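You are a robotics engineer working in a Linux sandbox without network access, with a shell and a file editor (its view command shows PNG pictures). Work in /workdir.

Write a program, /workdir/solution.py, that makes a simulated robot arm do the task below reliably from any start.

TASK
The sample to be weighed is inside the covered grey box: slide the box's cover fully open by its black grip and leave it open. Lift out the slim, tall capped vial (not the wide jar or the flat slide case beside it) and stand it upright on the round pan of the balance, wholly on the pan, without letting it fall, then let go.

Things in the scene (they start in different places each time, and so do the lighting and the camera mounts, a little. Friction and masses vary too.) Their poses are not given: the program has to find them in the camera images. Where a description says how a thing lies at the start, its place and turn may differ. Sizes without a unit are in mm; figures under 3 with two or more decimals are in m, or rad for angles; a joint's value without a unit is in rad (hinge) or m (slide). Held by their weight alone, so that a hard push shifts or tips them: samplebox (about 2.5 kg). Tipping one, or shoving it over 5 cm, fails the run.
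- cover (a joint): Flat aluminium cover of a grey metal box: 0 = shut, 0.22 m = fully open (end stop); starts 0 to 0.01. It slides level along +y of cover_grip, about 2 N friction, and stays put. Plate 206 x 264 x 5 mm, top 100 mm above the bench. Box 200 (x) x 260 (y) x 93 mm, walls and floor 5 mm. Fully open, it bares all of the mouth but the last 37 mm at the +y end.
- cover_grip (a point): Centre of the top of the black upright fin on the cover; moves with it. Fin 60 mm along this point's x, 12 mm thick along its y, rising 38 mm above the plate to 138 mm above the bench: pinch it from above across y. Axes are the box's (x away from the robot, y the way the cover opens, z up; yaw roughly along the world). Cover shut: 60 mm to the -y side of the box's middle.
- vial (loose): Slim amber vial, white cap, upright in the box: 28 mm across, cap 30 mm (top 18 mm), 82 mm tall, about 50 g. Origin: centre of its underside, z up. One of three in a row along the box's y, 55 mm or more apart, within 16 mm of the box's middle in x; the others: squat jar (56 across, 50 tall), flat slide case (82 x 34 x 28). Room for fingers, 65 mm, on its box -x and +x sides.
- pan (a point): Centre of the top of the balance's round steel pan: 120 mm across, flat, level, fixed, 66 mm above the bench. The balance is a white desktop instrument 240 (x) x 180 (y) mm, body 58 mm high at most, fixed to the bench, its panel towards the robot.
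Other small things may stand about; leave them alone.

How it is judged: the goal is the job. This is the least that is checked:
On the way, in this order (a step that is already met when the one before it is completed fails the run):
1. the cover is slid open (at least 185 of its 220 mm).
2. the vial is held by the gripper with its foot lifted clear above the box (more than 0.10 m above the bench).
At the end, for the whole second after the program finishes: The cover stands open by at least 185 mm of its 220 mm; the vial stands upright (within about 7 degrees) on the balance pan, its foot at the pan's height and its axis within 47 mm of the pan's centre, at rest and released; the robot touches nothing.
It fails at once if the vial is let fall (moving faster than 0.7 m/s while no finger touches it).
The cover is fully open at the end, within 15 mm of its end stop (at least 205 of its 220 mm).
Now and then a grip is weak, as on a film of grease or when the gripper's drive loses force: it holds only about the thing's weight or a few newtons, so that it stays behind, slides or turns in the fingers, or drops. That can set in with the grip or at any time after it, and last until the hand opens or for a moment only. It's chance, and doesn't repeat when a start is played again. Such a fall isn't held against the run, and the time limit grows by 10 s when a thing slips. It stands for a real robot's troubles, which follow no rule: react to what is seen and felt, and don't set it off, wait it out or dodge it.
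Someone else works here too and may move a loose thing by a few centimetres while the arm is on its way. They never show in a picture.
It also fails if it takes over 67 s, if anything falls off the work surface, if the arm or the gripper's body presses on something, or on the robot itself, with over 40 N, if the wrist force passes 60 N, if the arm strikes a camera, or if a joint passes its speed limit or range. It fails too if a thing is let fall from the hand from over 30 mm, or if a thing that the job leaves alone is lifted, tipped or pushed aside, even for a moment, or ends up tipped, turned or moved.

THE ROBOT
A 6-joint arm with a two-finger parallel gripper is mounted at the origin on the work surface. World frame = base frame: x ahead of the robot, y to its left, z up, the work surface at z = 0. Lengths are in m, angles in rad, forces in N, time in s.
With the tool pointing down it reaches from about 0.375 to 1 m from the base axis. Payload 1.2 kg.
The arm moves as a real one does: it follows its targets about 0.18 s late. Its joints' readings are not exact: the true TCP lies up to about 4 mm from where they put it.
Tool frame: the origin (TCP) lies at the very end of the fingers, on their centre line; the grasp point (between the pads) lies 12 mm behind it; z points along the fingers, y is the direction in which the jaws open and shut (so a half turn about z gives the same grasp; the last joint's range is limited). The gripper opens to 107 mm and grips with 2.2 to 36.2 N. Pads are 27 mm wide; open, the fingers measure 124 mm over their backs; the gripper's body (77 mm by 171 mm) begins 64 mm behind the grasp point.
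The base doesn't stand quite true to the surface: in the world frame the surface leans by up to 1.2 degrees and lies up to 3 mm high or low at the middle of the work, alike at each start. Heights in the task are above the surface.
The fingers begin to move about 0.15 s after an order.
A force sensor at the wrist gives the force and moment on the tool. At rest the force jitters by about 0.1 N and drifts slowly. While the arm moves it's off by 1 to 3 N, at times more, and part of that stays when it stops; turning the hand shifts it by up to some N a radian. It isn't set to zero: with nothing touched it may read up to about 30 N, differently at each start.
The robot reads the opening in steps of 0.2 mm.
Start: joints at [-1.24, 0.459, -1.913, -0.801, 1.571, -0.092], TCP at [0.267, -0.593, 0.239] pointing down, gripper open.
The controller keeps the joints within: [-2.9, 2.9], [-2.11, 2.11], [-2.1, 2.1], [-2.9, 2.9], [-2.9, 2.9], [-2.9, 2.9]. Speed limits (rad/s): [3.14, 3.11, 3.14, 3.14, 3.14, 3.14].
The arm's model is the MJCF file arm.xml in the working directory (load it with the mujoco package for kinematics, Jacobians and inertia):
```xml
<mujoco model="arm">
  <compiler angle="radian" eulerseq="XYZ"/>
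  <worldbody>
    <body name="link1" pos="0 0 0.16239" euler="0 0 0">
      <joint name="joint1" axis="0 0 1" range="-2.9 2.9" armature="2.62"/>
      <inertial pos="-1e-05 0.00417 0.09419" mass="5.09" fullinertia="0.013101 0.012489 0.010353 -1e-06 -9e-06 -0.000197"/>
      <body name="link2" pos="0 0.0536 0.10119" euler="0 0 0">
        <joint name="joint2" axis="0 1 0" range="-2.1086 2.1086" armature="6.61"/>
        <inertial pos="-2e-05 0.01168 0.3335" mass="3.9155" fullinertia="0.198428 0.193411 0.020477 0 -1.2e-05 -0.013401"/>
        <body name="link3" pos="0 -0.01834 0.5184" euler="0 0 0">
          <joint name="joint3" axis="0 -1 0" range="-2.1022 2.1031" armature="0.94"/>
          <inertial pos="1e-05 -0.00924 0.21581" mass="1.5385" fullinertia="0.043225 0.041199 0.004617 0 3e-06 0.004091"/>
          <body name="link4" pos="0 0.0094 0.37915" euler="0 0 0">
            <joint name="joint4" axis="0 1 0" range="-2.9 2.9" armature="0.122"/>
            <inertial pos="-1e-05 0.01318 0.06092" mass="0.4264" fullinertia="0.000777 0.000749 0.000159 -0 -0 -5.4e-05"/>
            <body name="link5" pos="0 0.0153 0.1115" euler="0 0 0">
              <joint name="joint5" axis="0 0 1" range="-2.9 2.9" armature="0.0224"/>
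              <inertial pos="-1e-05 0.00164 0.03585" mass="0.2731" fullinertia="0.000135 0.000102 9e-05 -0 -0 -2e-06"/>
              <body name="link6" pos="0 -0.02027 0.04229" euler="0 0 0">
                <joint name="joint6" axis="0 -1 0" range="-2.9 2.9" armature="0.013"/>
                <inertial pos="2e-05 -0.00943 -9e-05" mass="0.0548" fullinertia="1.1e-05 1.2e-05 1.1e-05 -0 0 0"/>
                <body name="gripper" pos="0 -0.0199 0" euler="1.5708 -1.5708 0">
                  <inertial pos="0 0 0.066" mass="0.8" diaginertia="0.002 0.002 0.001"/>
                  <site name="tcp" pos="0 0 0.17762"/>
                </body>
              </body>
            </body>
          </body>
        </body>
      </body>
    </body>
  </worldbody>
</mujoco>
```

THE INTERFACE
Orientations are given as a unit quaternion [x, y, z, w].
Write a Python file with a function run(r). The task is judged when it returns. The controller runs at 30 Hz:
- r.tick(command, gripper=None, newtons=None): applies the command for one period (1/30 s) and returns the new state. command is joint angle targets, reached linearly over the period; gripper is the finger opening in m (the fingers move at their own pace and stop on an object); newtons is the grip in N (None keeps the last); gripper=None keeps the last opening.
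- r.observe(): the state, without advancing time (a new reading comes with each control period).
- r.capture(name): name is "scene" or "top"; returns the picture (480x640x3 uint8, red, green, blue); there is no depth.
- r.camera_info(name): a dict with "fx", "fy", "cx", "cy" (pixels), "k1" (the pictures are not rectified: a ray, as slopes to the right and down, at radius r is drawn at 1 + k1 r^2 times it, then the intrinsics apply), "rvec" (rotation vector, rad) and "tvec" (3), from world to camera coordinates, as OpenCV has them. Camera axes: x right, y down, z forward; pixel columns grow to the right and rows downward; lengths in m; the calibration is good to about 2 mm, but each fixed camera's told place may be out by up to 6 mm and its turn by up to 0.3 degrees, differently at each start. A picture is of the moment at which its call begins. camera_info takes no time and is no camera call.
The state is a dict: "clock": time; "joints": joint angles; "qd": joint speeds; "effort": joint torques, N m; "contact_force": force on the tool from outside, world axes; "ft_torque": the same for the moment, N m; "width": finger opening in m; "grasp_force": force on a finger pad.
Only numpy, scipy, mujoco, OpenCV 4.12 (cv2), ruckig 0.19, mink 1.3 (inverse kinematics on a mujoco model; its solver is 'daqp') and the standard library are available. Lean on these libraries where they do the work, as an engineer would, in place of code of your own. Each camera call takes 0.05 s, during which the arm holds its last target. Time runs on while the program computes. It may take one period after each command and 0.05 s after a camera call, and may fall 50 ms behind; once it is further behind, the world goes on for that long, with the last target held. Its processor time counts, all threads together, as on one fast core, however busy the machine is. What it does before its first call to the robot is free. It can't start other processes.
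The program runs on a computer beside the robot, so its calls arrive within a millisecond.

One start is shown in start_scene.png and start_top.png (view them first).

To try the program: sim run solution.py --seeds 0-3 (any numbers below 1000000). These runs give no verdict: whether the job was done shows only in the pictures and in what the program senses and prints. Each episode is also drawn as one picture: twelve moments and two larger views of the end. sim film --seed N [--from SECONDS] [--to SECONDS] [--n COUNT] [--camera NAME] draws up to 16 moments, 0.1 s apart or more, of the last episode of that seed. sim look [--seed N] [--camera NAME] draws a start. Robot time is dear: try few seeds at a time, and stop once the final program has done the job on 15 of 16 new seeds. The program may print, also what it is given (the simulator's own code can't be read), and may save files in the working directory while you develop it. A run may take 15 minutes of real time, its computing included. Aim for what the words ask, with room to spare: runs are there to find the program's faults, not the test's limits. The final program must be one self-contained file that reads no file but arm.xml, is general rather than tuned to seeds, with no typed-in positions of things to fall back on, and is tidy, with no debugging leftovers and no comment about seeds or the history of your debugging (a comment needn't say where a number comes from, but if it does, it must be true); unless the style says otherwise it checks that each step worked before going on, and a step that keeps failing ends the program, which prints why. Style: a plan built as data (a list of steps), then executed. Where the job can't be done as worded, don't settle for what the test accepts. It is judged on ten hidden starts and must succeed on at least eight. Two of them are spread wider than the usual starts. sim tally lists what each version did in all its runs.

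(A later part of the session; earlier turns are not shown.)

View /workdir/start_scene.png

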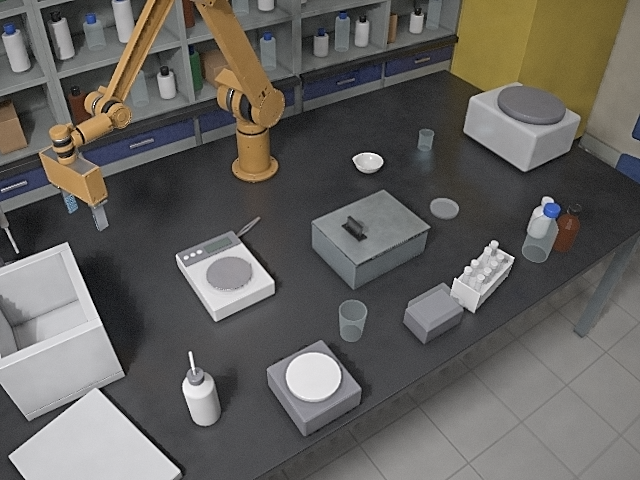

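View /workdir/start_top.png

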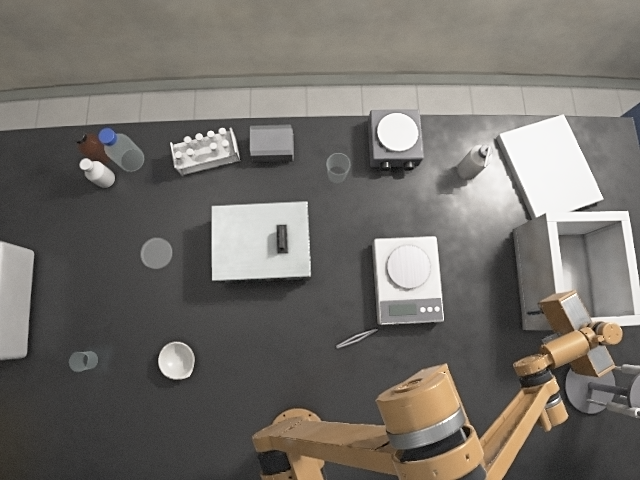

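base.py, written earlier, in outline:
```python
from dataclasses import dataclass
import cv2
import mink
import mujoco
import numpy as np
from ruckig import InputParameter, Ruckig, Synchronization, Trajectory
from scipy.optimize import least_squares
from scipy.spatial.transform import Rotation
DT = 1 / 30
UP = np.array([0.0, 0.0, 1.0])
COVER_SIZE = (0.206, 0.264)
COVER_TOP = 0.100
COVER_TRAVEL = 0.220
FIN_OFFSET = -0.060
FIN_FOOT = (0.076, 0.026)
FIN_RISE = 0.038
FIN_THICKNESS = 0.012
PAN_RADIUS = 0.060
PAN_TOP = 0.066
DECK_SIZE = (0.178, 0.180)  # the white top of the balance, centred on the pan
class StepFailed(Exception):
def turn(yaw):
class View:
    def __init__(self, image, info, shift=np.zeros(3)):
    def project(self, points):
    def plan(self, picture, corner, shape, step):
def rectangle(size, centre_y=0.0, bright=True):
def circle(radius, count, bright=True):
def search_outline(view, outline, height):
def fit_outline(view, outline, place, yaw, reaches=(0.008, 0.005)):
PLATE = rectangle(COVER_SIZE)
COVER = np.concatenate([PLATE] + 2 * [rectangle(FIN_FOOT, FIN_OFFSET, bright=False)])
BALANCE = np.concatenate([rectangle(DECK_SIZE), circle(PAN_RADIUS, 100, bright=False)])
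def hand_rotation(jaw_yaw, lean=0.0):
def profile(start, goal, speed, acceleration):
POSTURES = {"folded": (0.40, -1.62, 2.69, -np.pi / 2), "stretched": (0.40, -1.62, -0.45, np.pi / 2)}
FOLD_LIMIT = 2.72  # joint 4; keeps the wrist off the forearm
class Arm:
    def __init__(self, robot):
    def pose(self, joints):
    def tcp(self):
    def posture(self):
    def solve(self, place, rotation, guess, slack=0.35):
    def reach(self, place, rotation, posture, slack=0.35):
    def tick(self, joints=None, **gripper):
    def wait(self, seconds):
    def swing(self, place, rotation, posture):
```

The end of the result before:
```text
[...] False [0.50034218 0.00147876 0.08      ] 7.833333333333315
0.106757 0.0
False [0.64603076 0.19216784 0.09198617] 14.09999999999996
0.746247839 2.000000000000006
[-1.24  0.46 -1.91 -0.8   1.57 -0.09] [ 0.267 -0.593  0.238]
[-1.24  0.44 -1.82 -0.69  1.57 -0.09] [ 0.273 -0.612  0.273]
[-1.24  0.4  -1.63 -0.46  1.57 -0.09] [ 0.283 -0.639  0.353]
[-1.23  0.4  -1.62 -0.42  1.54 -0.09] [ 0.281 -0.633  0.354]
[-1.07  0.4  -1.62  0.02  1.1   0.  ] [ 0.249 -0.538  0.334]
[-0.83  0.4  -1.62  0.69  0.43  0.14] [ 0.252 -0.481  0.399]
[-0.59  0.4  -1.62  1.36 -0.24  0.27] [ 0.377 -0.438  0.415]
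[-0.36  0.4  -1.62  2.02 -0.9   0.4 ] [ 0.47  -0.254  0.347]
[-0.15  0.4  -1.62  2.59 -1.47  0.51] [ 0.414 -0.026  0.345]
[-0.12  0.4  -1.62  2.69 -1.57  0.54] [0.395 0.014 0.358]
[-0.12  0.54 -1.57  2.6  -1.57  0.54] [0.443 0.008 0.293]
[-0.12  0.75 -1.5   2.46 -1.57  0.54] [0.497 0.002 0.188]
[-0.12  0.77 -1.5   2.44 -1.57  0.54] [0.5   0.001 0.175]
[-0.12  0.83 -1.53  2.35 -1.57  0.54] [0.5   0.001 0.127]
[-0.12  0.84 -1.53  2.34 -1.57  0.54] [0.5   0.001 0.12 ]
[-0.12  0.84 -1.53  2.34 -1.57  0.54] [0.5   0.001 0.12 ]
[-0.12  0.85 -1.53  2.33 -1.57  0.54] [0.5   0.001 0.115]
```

```bash
cd /workdir; cat base.py e1.py rec.py > dev.py; sim run dev.py --seeds 1-3
```

```text
seed 1: ran (17.96 s, 0.29 s of it while the program computed)
  peaks (forces smoothed over 0.04 s; joint_speed as a share of its limit): {'wrist_N': 10.79, 'joint_speed': 0.64}
  printed:
    True [0.48429944 0.21243259 0.10201714] 6.9583
    0.011929 24.95935410261154
    True [0.37288347 0.39101149 0.11501155] 11.9583
    log 38104
seed 2: ran (19.43 s, 0.3 s of it while the program computed)
  peaks (forces smoothed over 0.04 s; joint_speed as a share of its limit): {'wrist_N': 20.81, 'joint_speed': 0.64}
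  printed:
    True [0.50026026 0.00151134 0.10294119] 6.8333
    0.01208 24.960654973983765
    False [0.64467885 0.1905476  0.11504356] 13.2
    log 18326
seed 3: ran (19.72 s, 0.28 s of it while the program computed)
  peaks (forces smoothed over 0.04 s; joint_speed as a share of its limit): {'wrist_N': 18.95, 'joint_speed': 0.64}
  printed:
    True [0.5899476  0.01524997 0.10136437] 7.0833
    0.011929 24.920180439949036
    False [0.60049015 0.25313782 0.11341468] 13.45
    log 59946
seed 1 drawn, picture: /workdir/pics/film_11_1.png
seed 2 drawn, picture: /workdir/pics/film_11_2.png
seed 3 drawn, picture: /workdir/pics/film_11_3.png
3 run
```

```bash
cd /workdir; cat > pl.py <<'E'
import sys,pickle,numpy as np,cv2
from base import *
class F:
    def observe(s): return {'joints':np.zeros(6)}
a=Arm(F());rows=[]
def plot(t,Y,lo,hi,name):
    im=np.full((200,1800,3),255,np.uint8);T=t[-1]
    for s in range(int(T)+1): x=int(s/T*1799);cv2.line(im,(x,0),(x,199),(220,)*3);cv2.putText(im,str(s),(x,195),0,.35,0)
    for v in np.linspace(lo,hi,9): y=int(199-(v-lo)/(hi-lo)*199);cv2.line(im,(0,y),(1799,y),(220,)*3);cv2.putText(im,'%g'%round(v,3),(0,y),0,.35,0)
    for y,c in zip(Y.T,[(0,0,255),(0,160,0),(255,0,0),(0,0,0)]): cv2.polylines(im,[np.c_[t/T*1799,199-(y-lo)/(hi-lo)*199].astype('i4')],False,c)
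    cv2.putText(im,name,(60,15),0,.5,0);return im
for k in sys.argv[1:]:
    L,I=pickle.load(open(f'data/r_{k}.pkl','rb'));g=lambda n:np.array([l[2][n] for l in L]);t=g('clock');f=g('contact_force')
    P=np.array([a.pose(q)[0] for q in g('joints')]);C=np.array([a.pose(l[0])[0] for l in L])
    rows+=[plot(t,f-f[0],-12,12,k+' F'),plot(t,np.c_[g('width')*1e3,g('grasp_force'),P[:,2]*250],0,80,'w,g,z/4'),plot(t,(C-P)*1e3,-8,8,'cmd-meas')]
cv2.imwrite('p.png',np.vstack(rows))
E
python pl.py 38104 18326 59946
cat > cr.py <<'E'
import sys,pickle,numpy as np,cv2
from base import *
rows=[]
for k in sys.argv[1:]:
    L,I=pickle.load(open(f'data/r_{k}.pkl','rb'));s,p,y=search_outline(View(*I[0][1:3]),COVER,.1);row=[]
    for n,im,c,st in [I[i] for i in (6,8,9,11)]:
        u=View(im,c).project(p+[0,0.03,.05]);row.append(cv2.resize(cv2.getRectSubPix(im,(161,161),tuple(u.round())),None,fx=3,fy=3,interpolation=cv2.INTER_CUBIC))
    rows.append(np.hstack(row))
cv2.imwrite('m.png',np.vstack(rows)[...,::-1])
E
python cr.py 38104 18326 59946
```

View /workdir/p.png

View /workdir/m.png

View /workdir/pics/film_11_3.png

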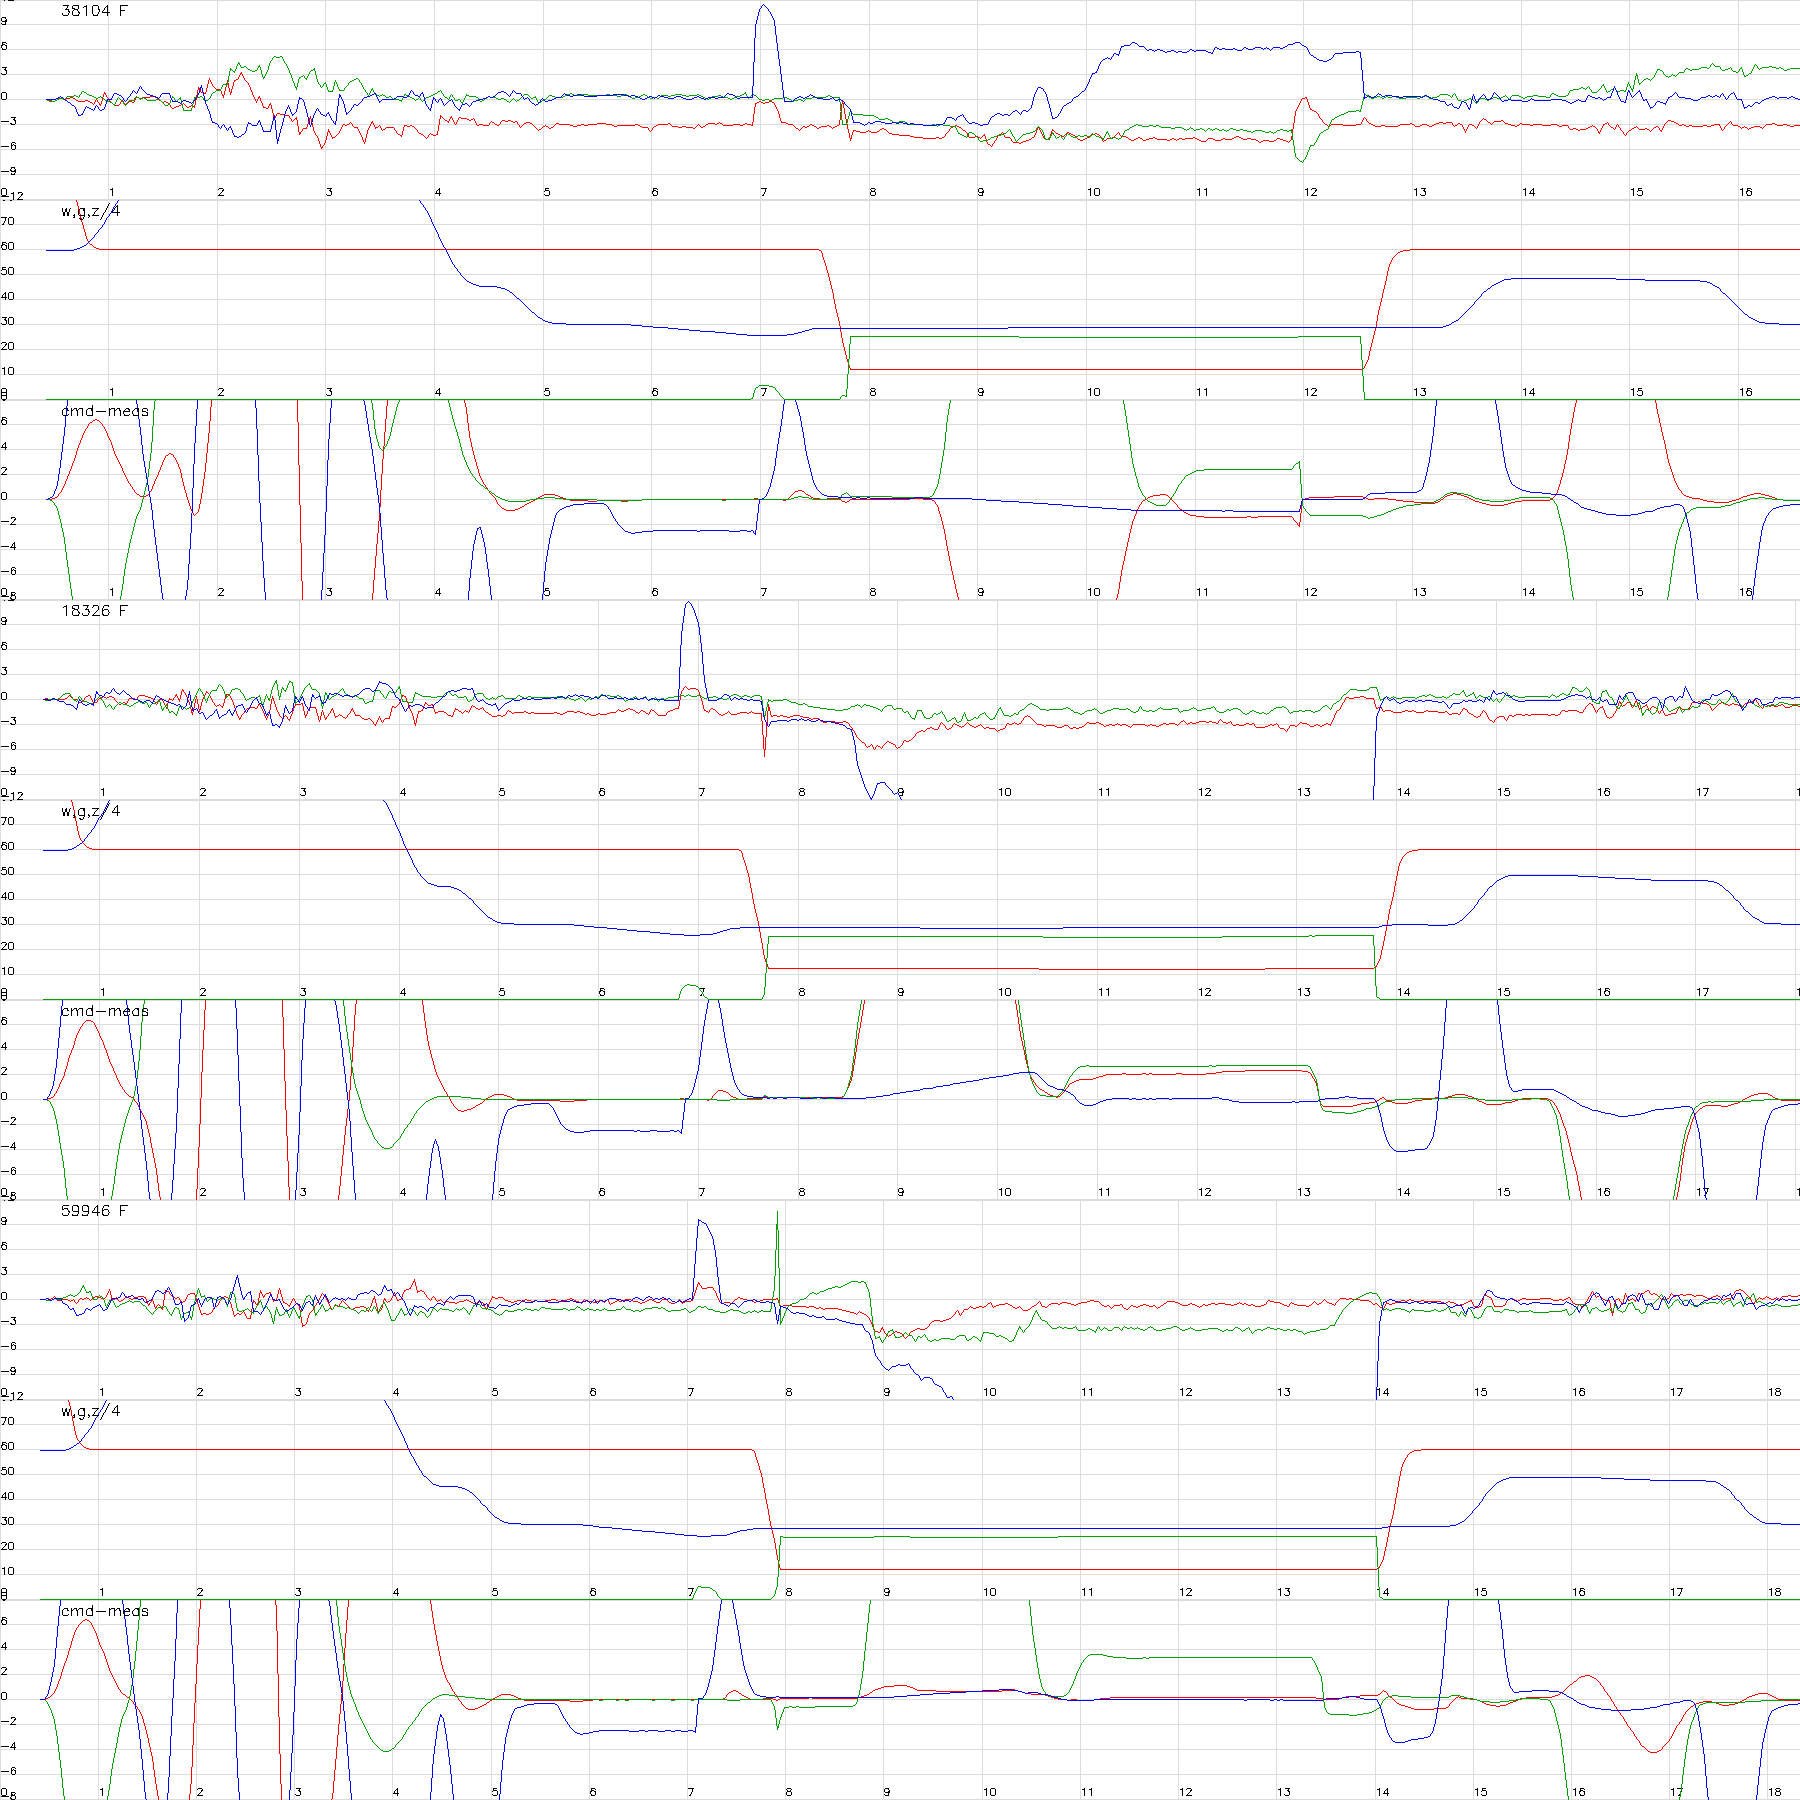

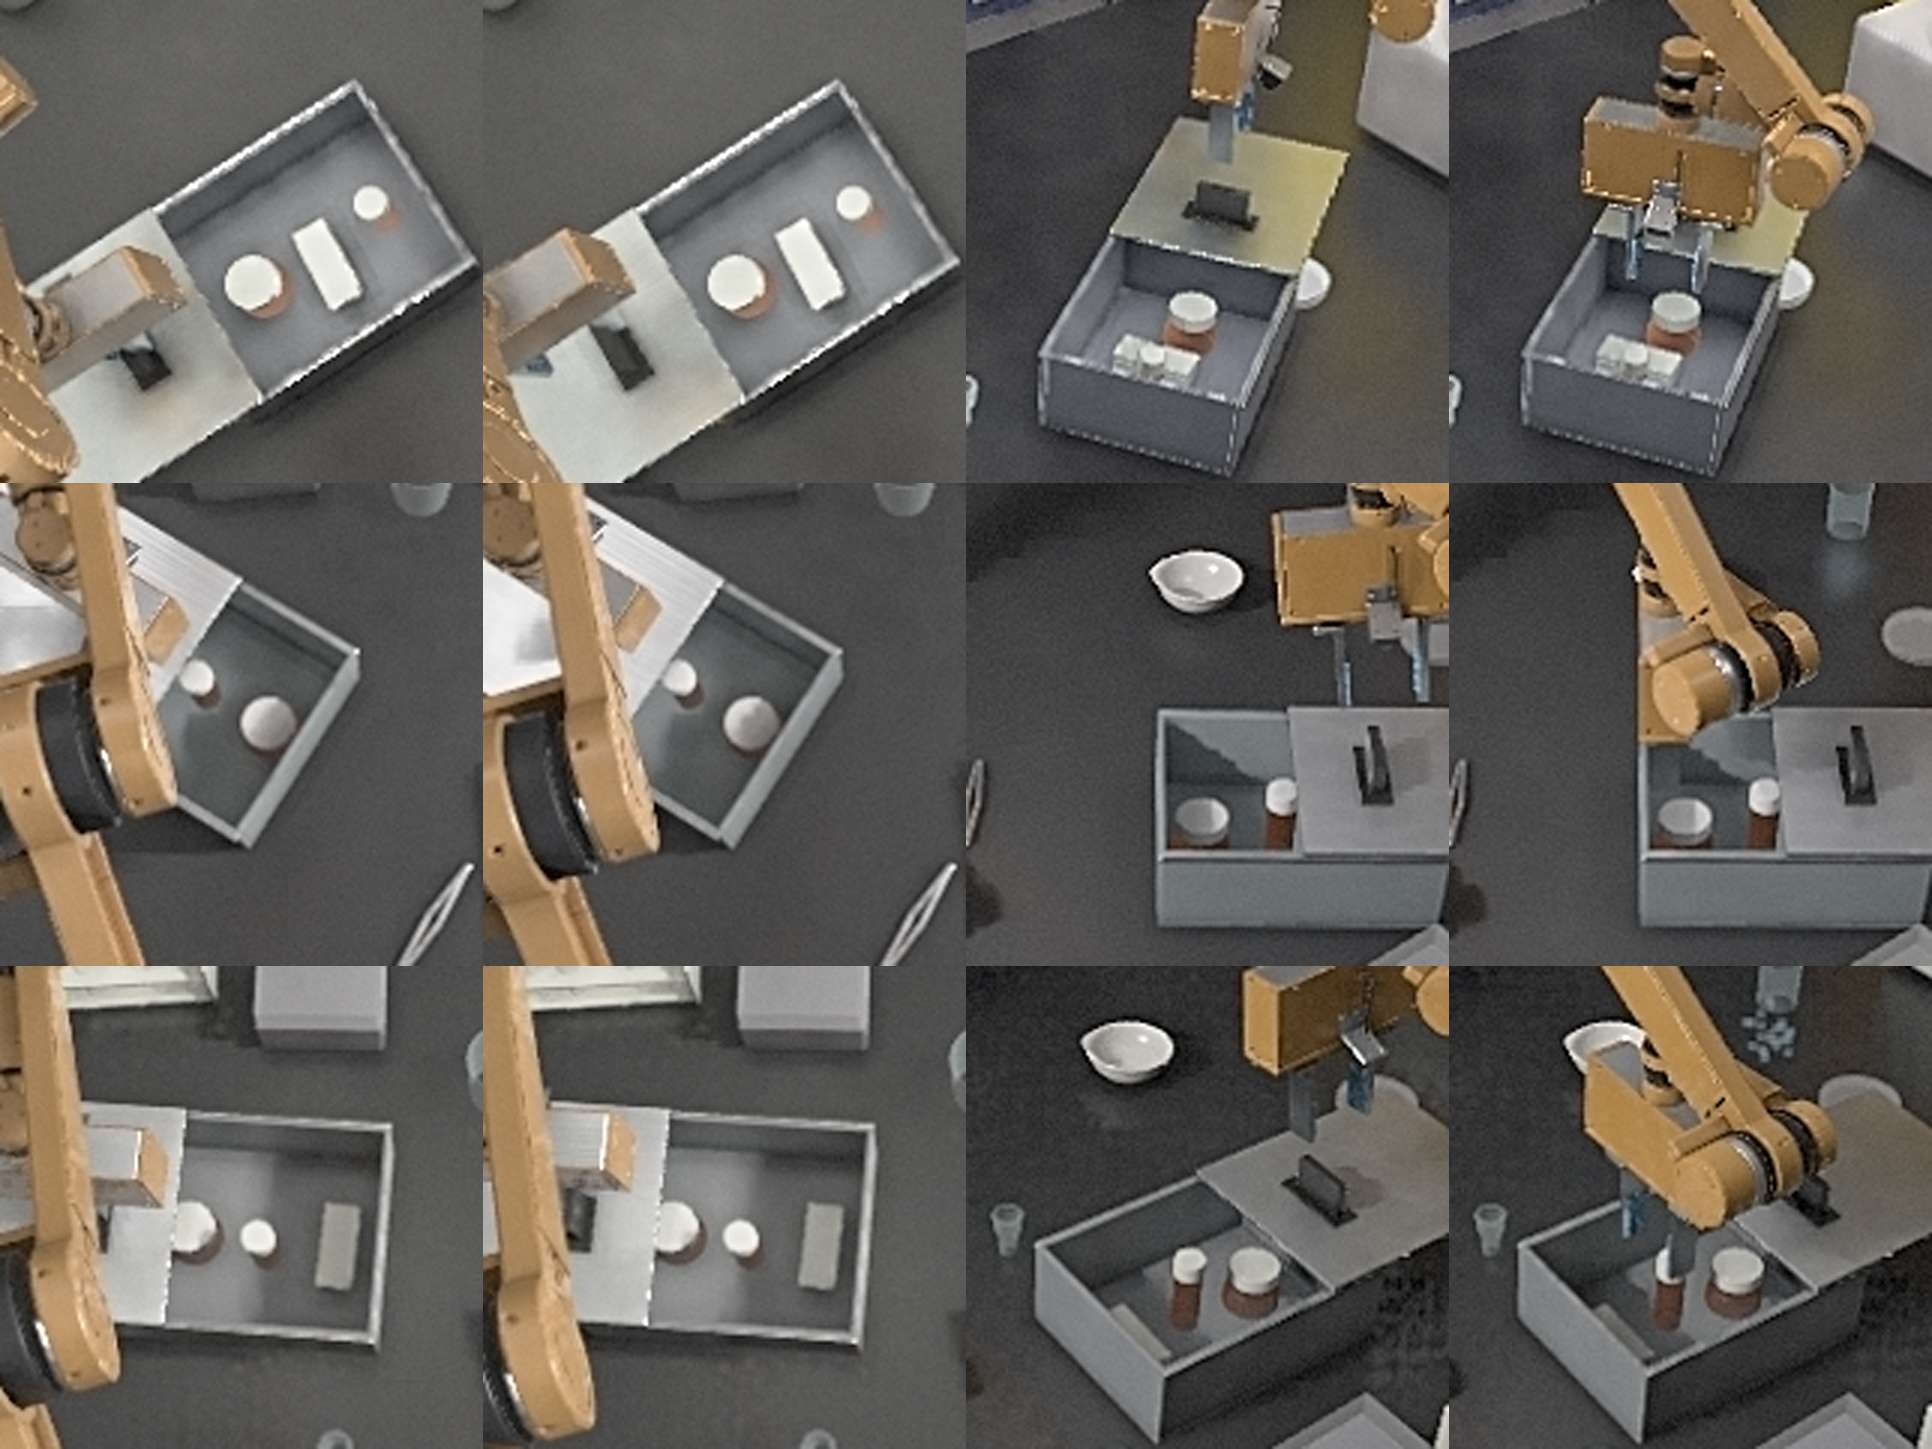

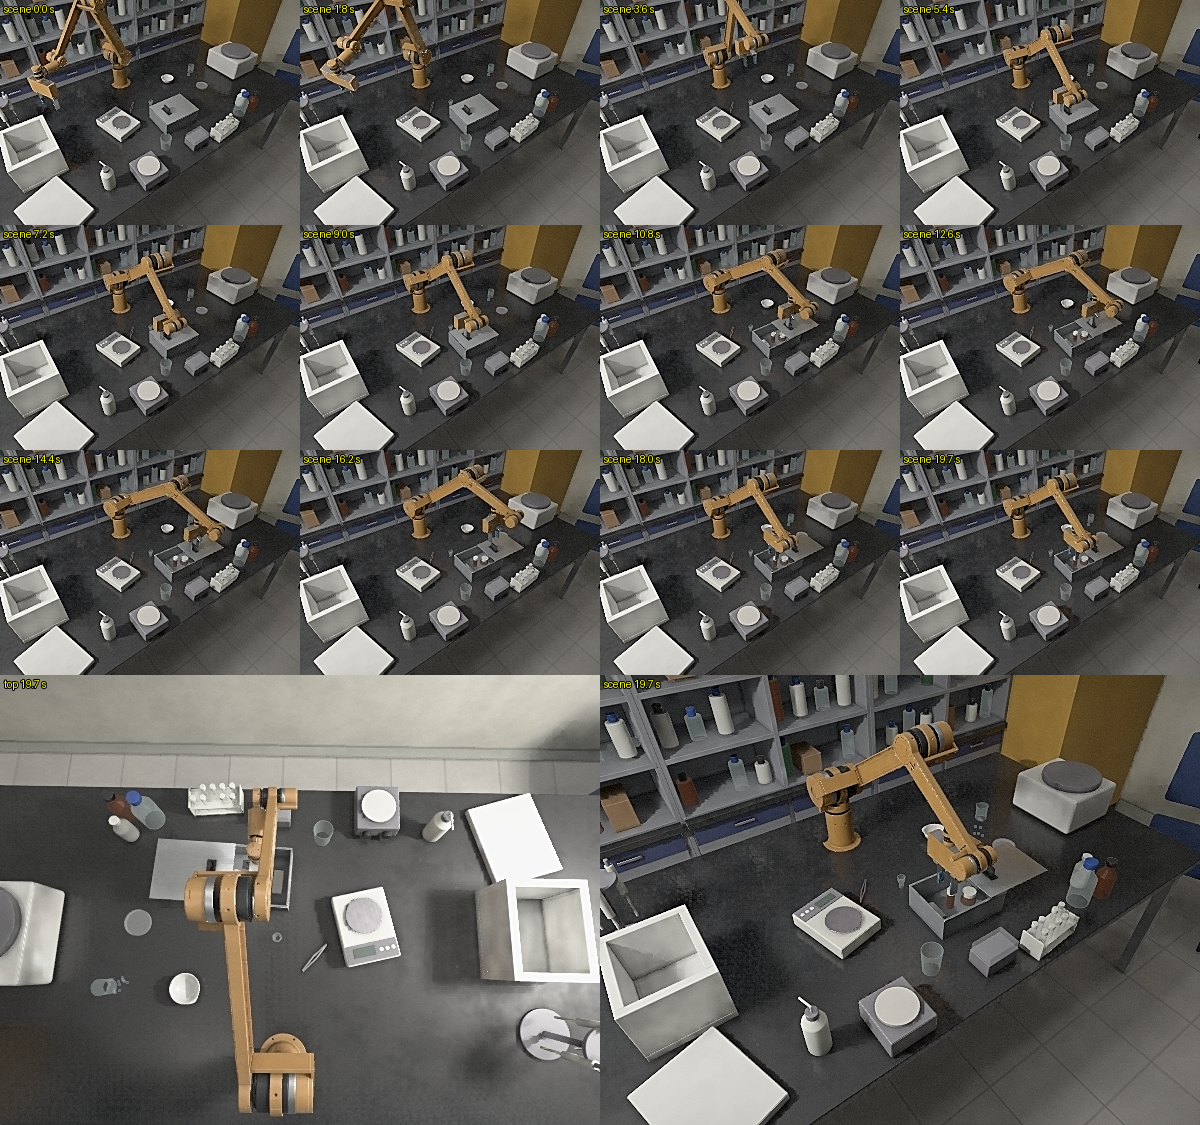

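```bash
cd /workdir; cat > ov.py <<'E'
import pickle,itertools
from base import *
class F:
    def observe(s): return {'joints':np.zeros(6)}
a=Arm(F());out=[]
for k,i in(('38104',9),('38104',11),('18326',9),('59946',9),('59946',1),('38104',3)):
    L,I=pickle.load(open(f'data/r_{k}.pkl','rb'));n,im,c,st=I[i];v=View(im,c);p,R=a.pose(st['joints'])
    u=v.project(p+UP*.06).round();Z=7;cr=cv2.resize(cv2.getRectSubPix(im,(91,91),tuple(u)),None,fx=Z,fy=Z,interpolation=cv2.INTER_CUBIC)
    px=lambda q:tuple(((v.project(p+R@np.array(q))-u+45.5)*Z).astype(int))
    for sx,sy in itertools.product((-1,1),repeat=2):
        cv2.circle(cr,px([sx*.0385,sy*.0855,-.076]),3,(0,255,0),-1)
        for z in(0,-.04):cv2.circle(cr,px([sx*.0135,sy*st['width']/2,z]),2,(255,255,0),-1)
    for x in(.0385,.06,.08):
        for z in(-.06,-.076,-.1):cv2.circle(cr,px([x,0,z]),2,(255,0,0),-1);cv2.circle(cr,px([-x,0,z]),2,(0,0,255),-1)
    out.append(cr)
cv2.imwrite('m.png',np.vstack([np.hstack(out[:3]),np.hstack(out[3:])])[...,::-1])
for k in('38104','18326','59946'):
    L,I=pickle.load(open(f'data/r_{k}.pkl','rb'))
    for i in(8,9):
        h=cv2.cvtColor(I[i][1],cv2.COLOR_RGB2HSV);m=(h[...,1]>80)&((h[...,0]<12)|(h[...,0]>172));out.append(np.where(m[...,None],np.uint8([0,255,0]),I[i][1]))
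cv2.imwrite('p.png',np.vstack([np.hstack(out[6::2]),np.hstack(out[7::2])])[...,::-1])
E
python ov.py
```

View /workdir/m.png

View /workdir/p.png

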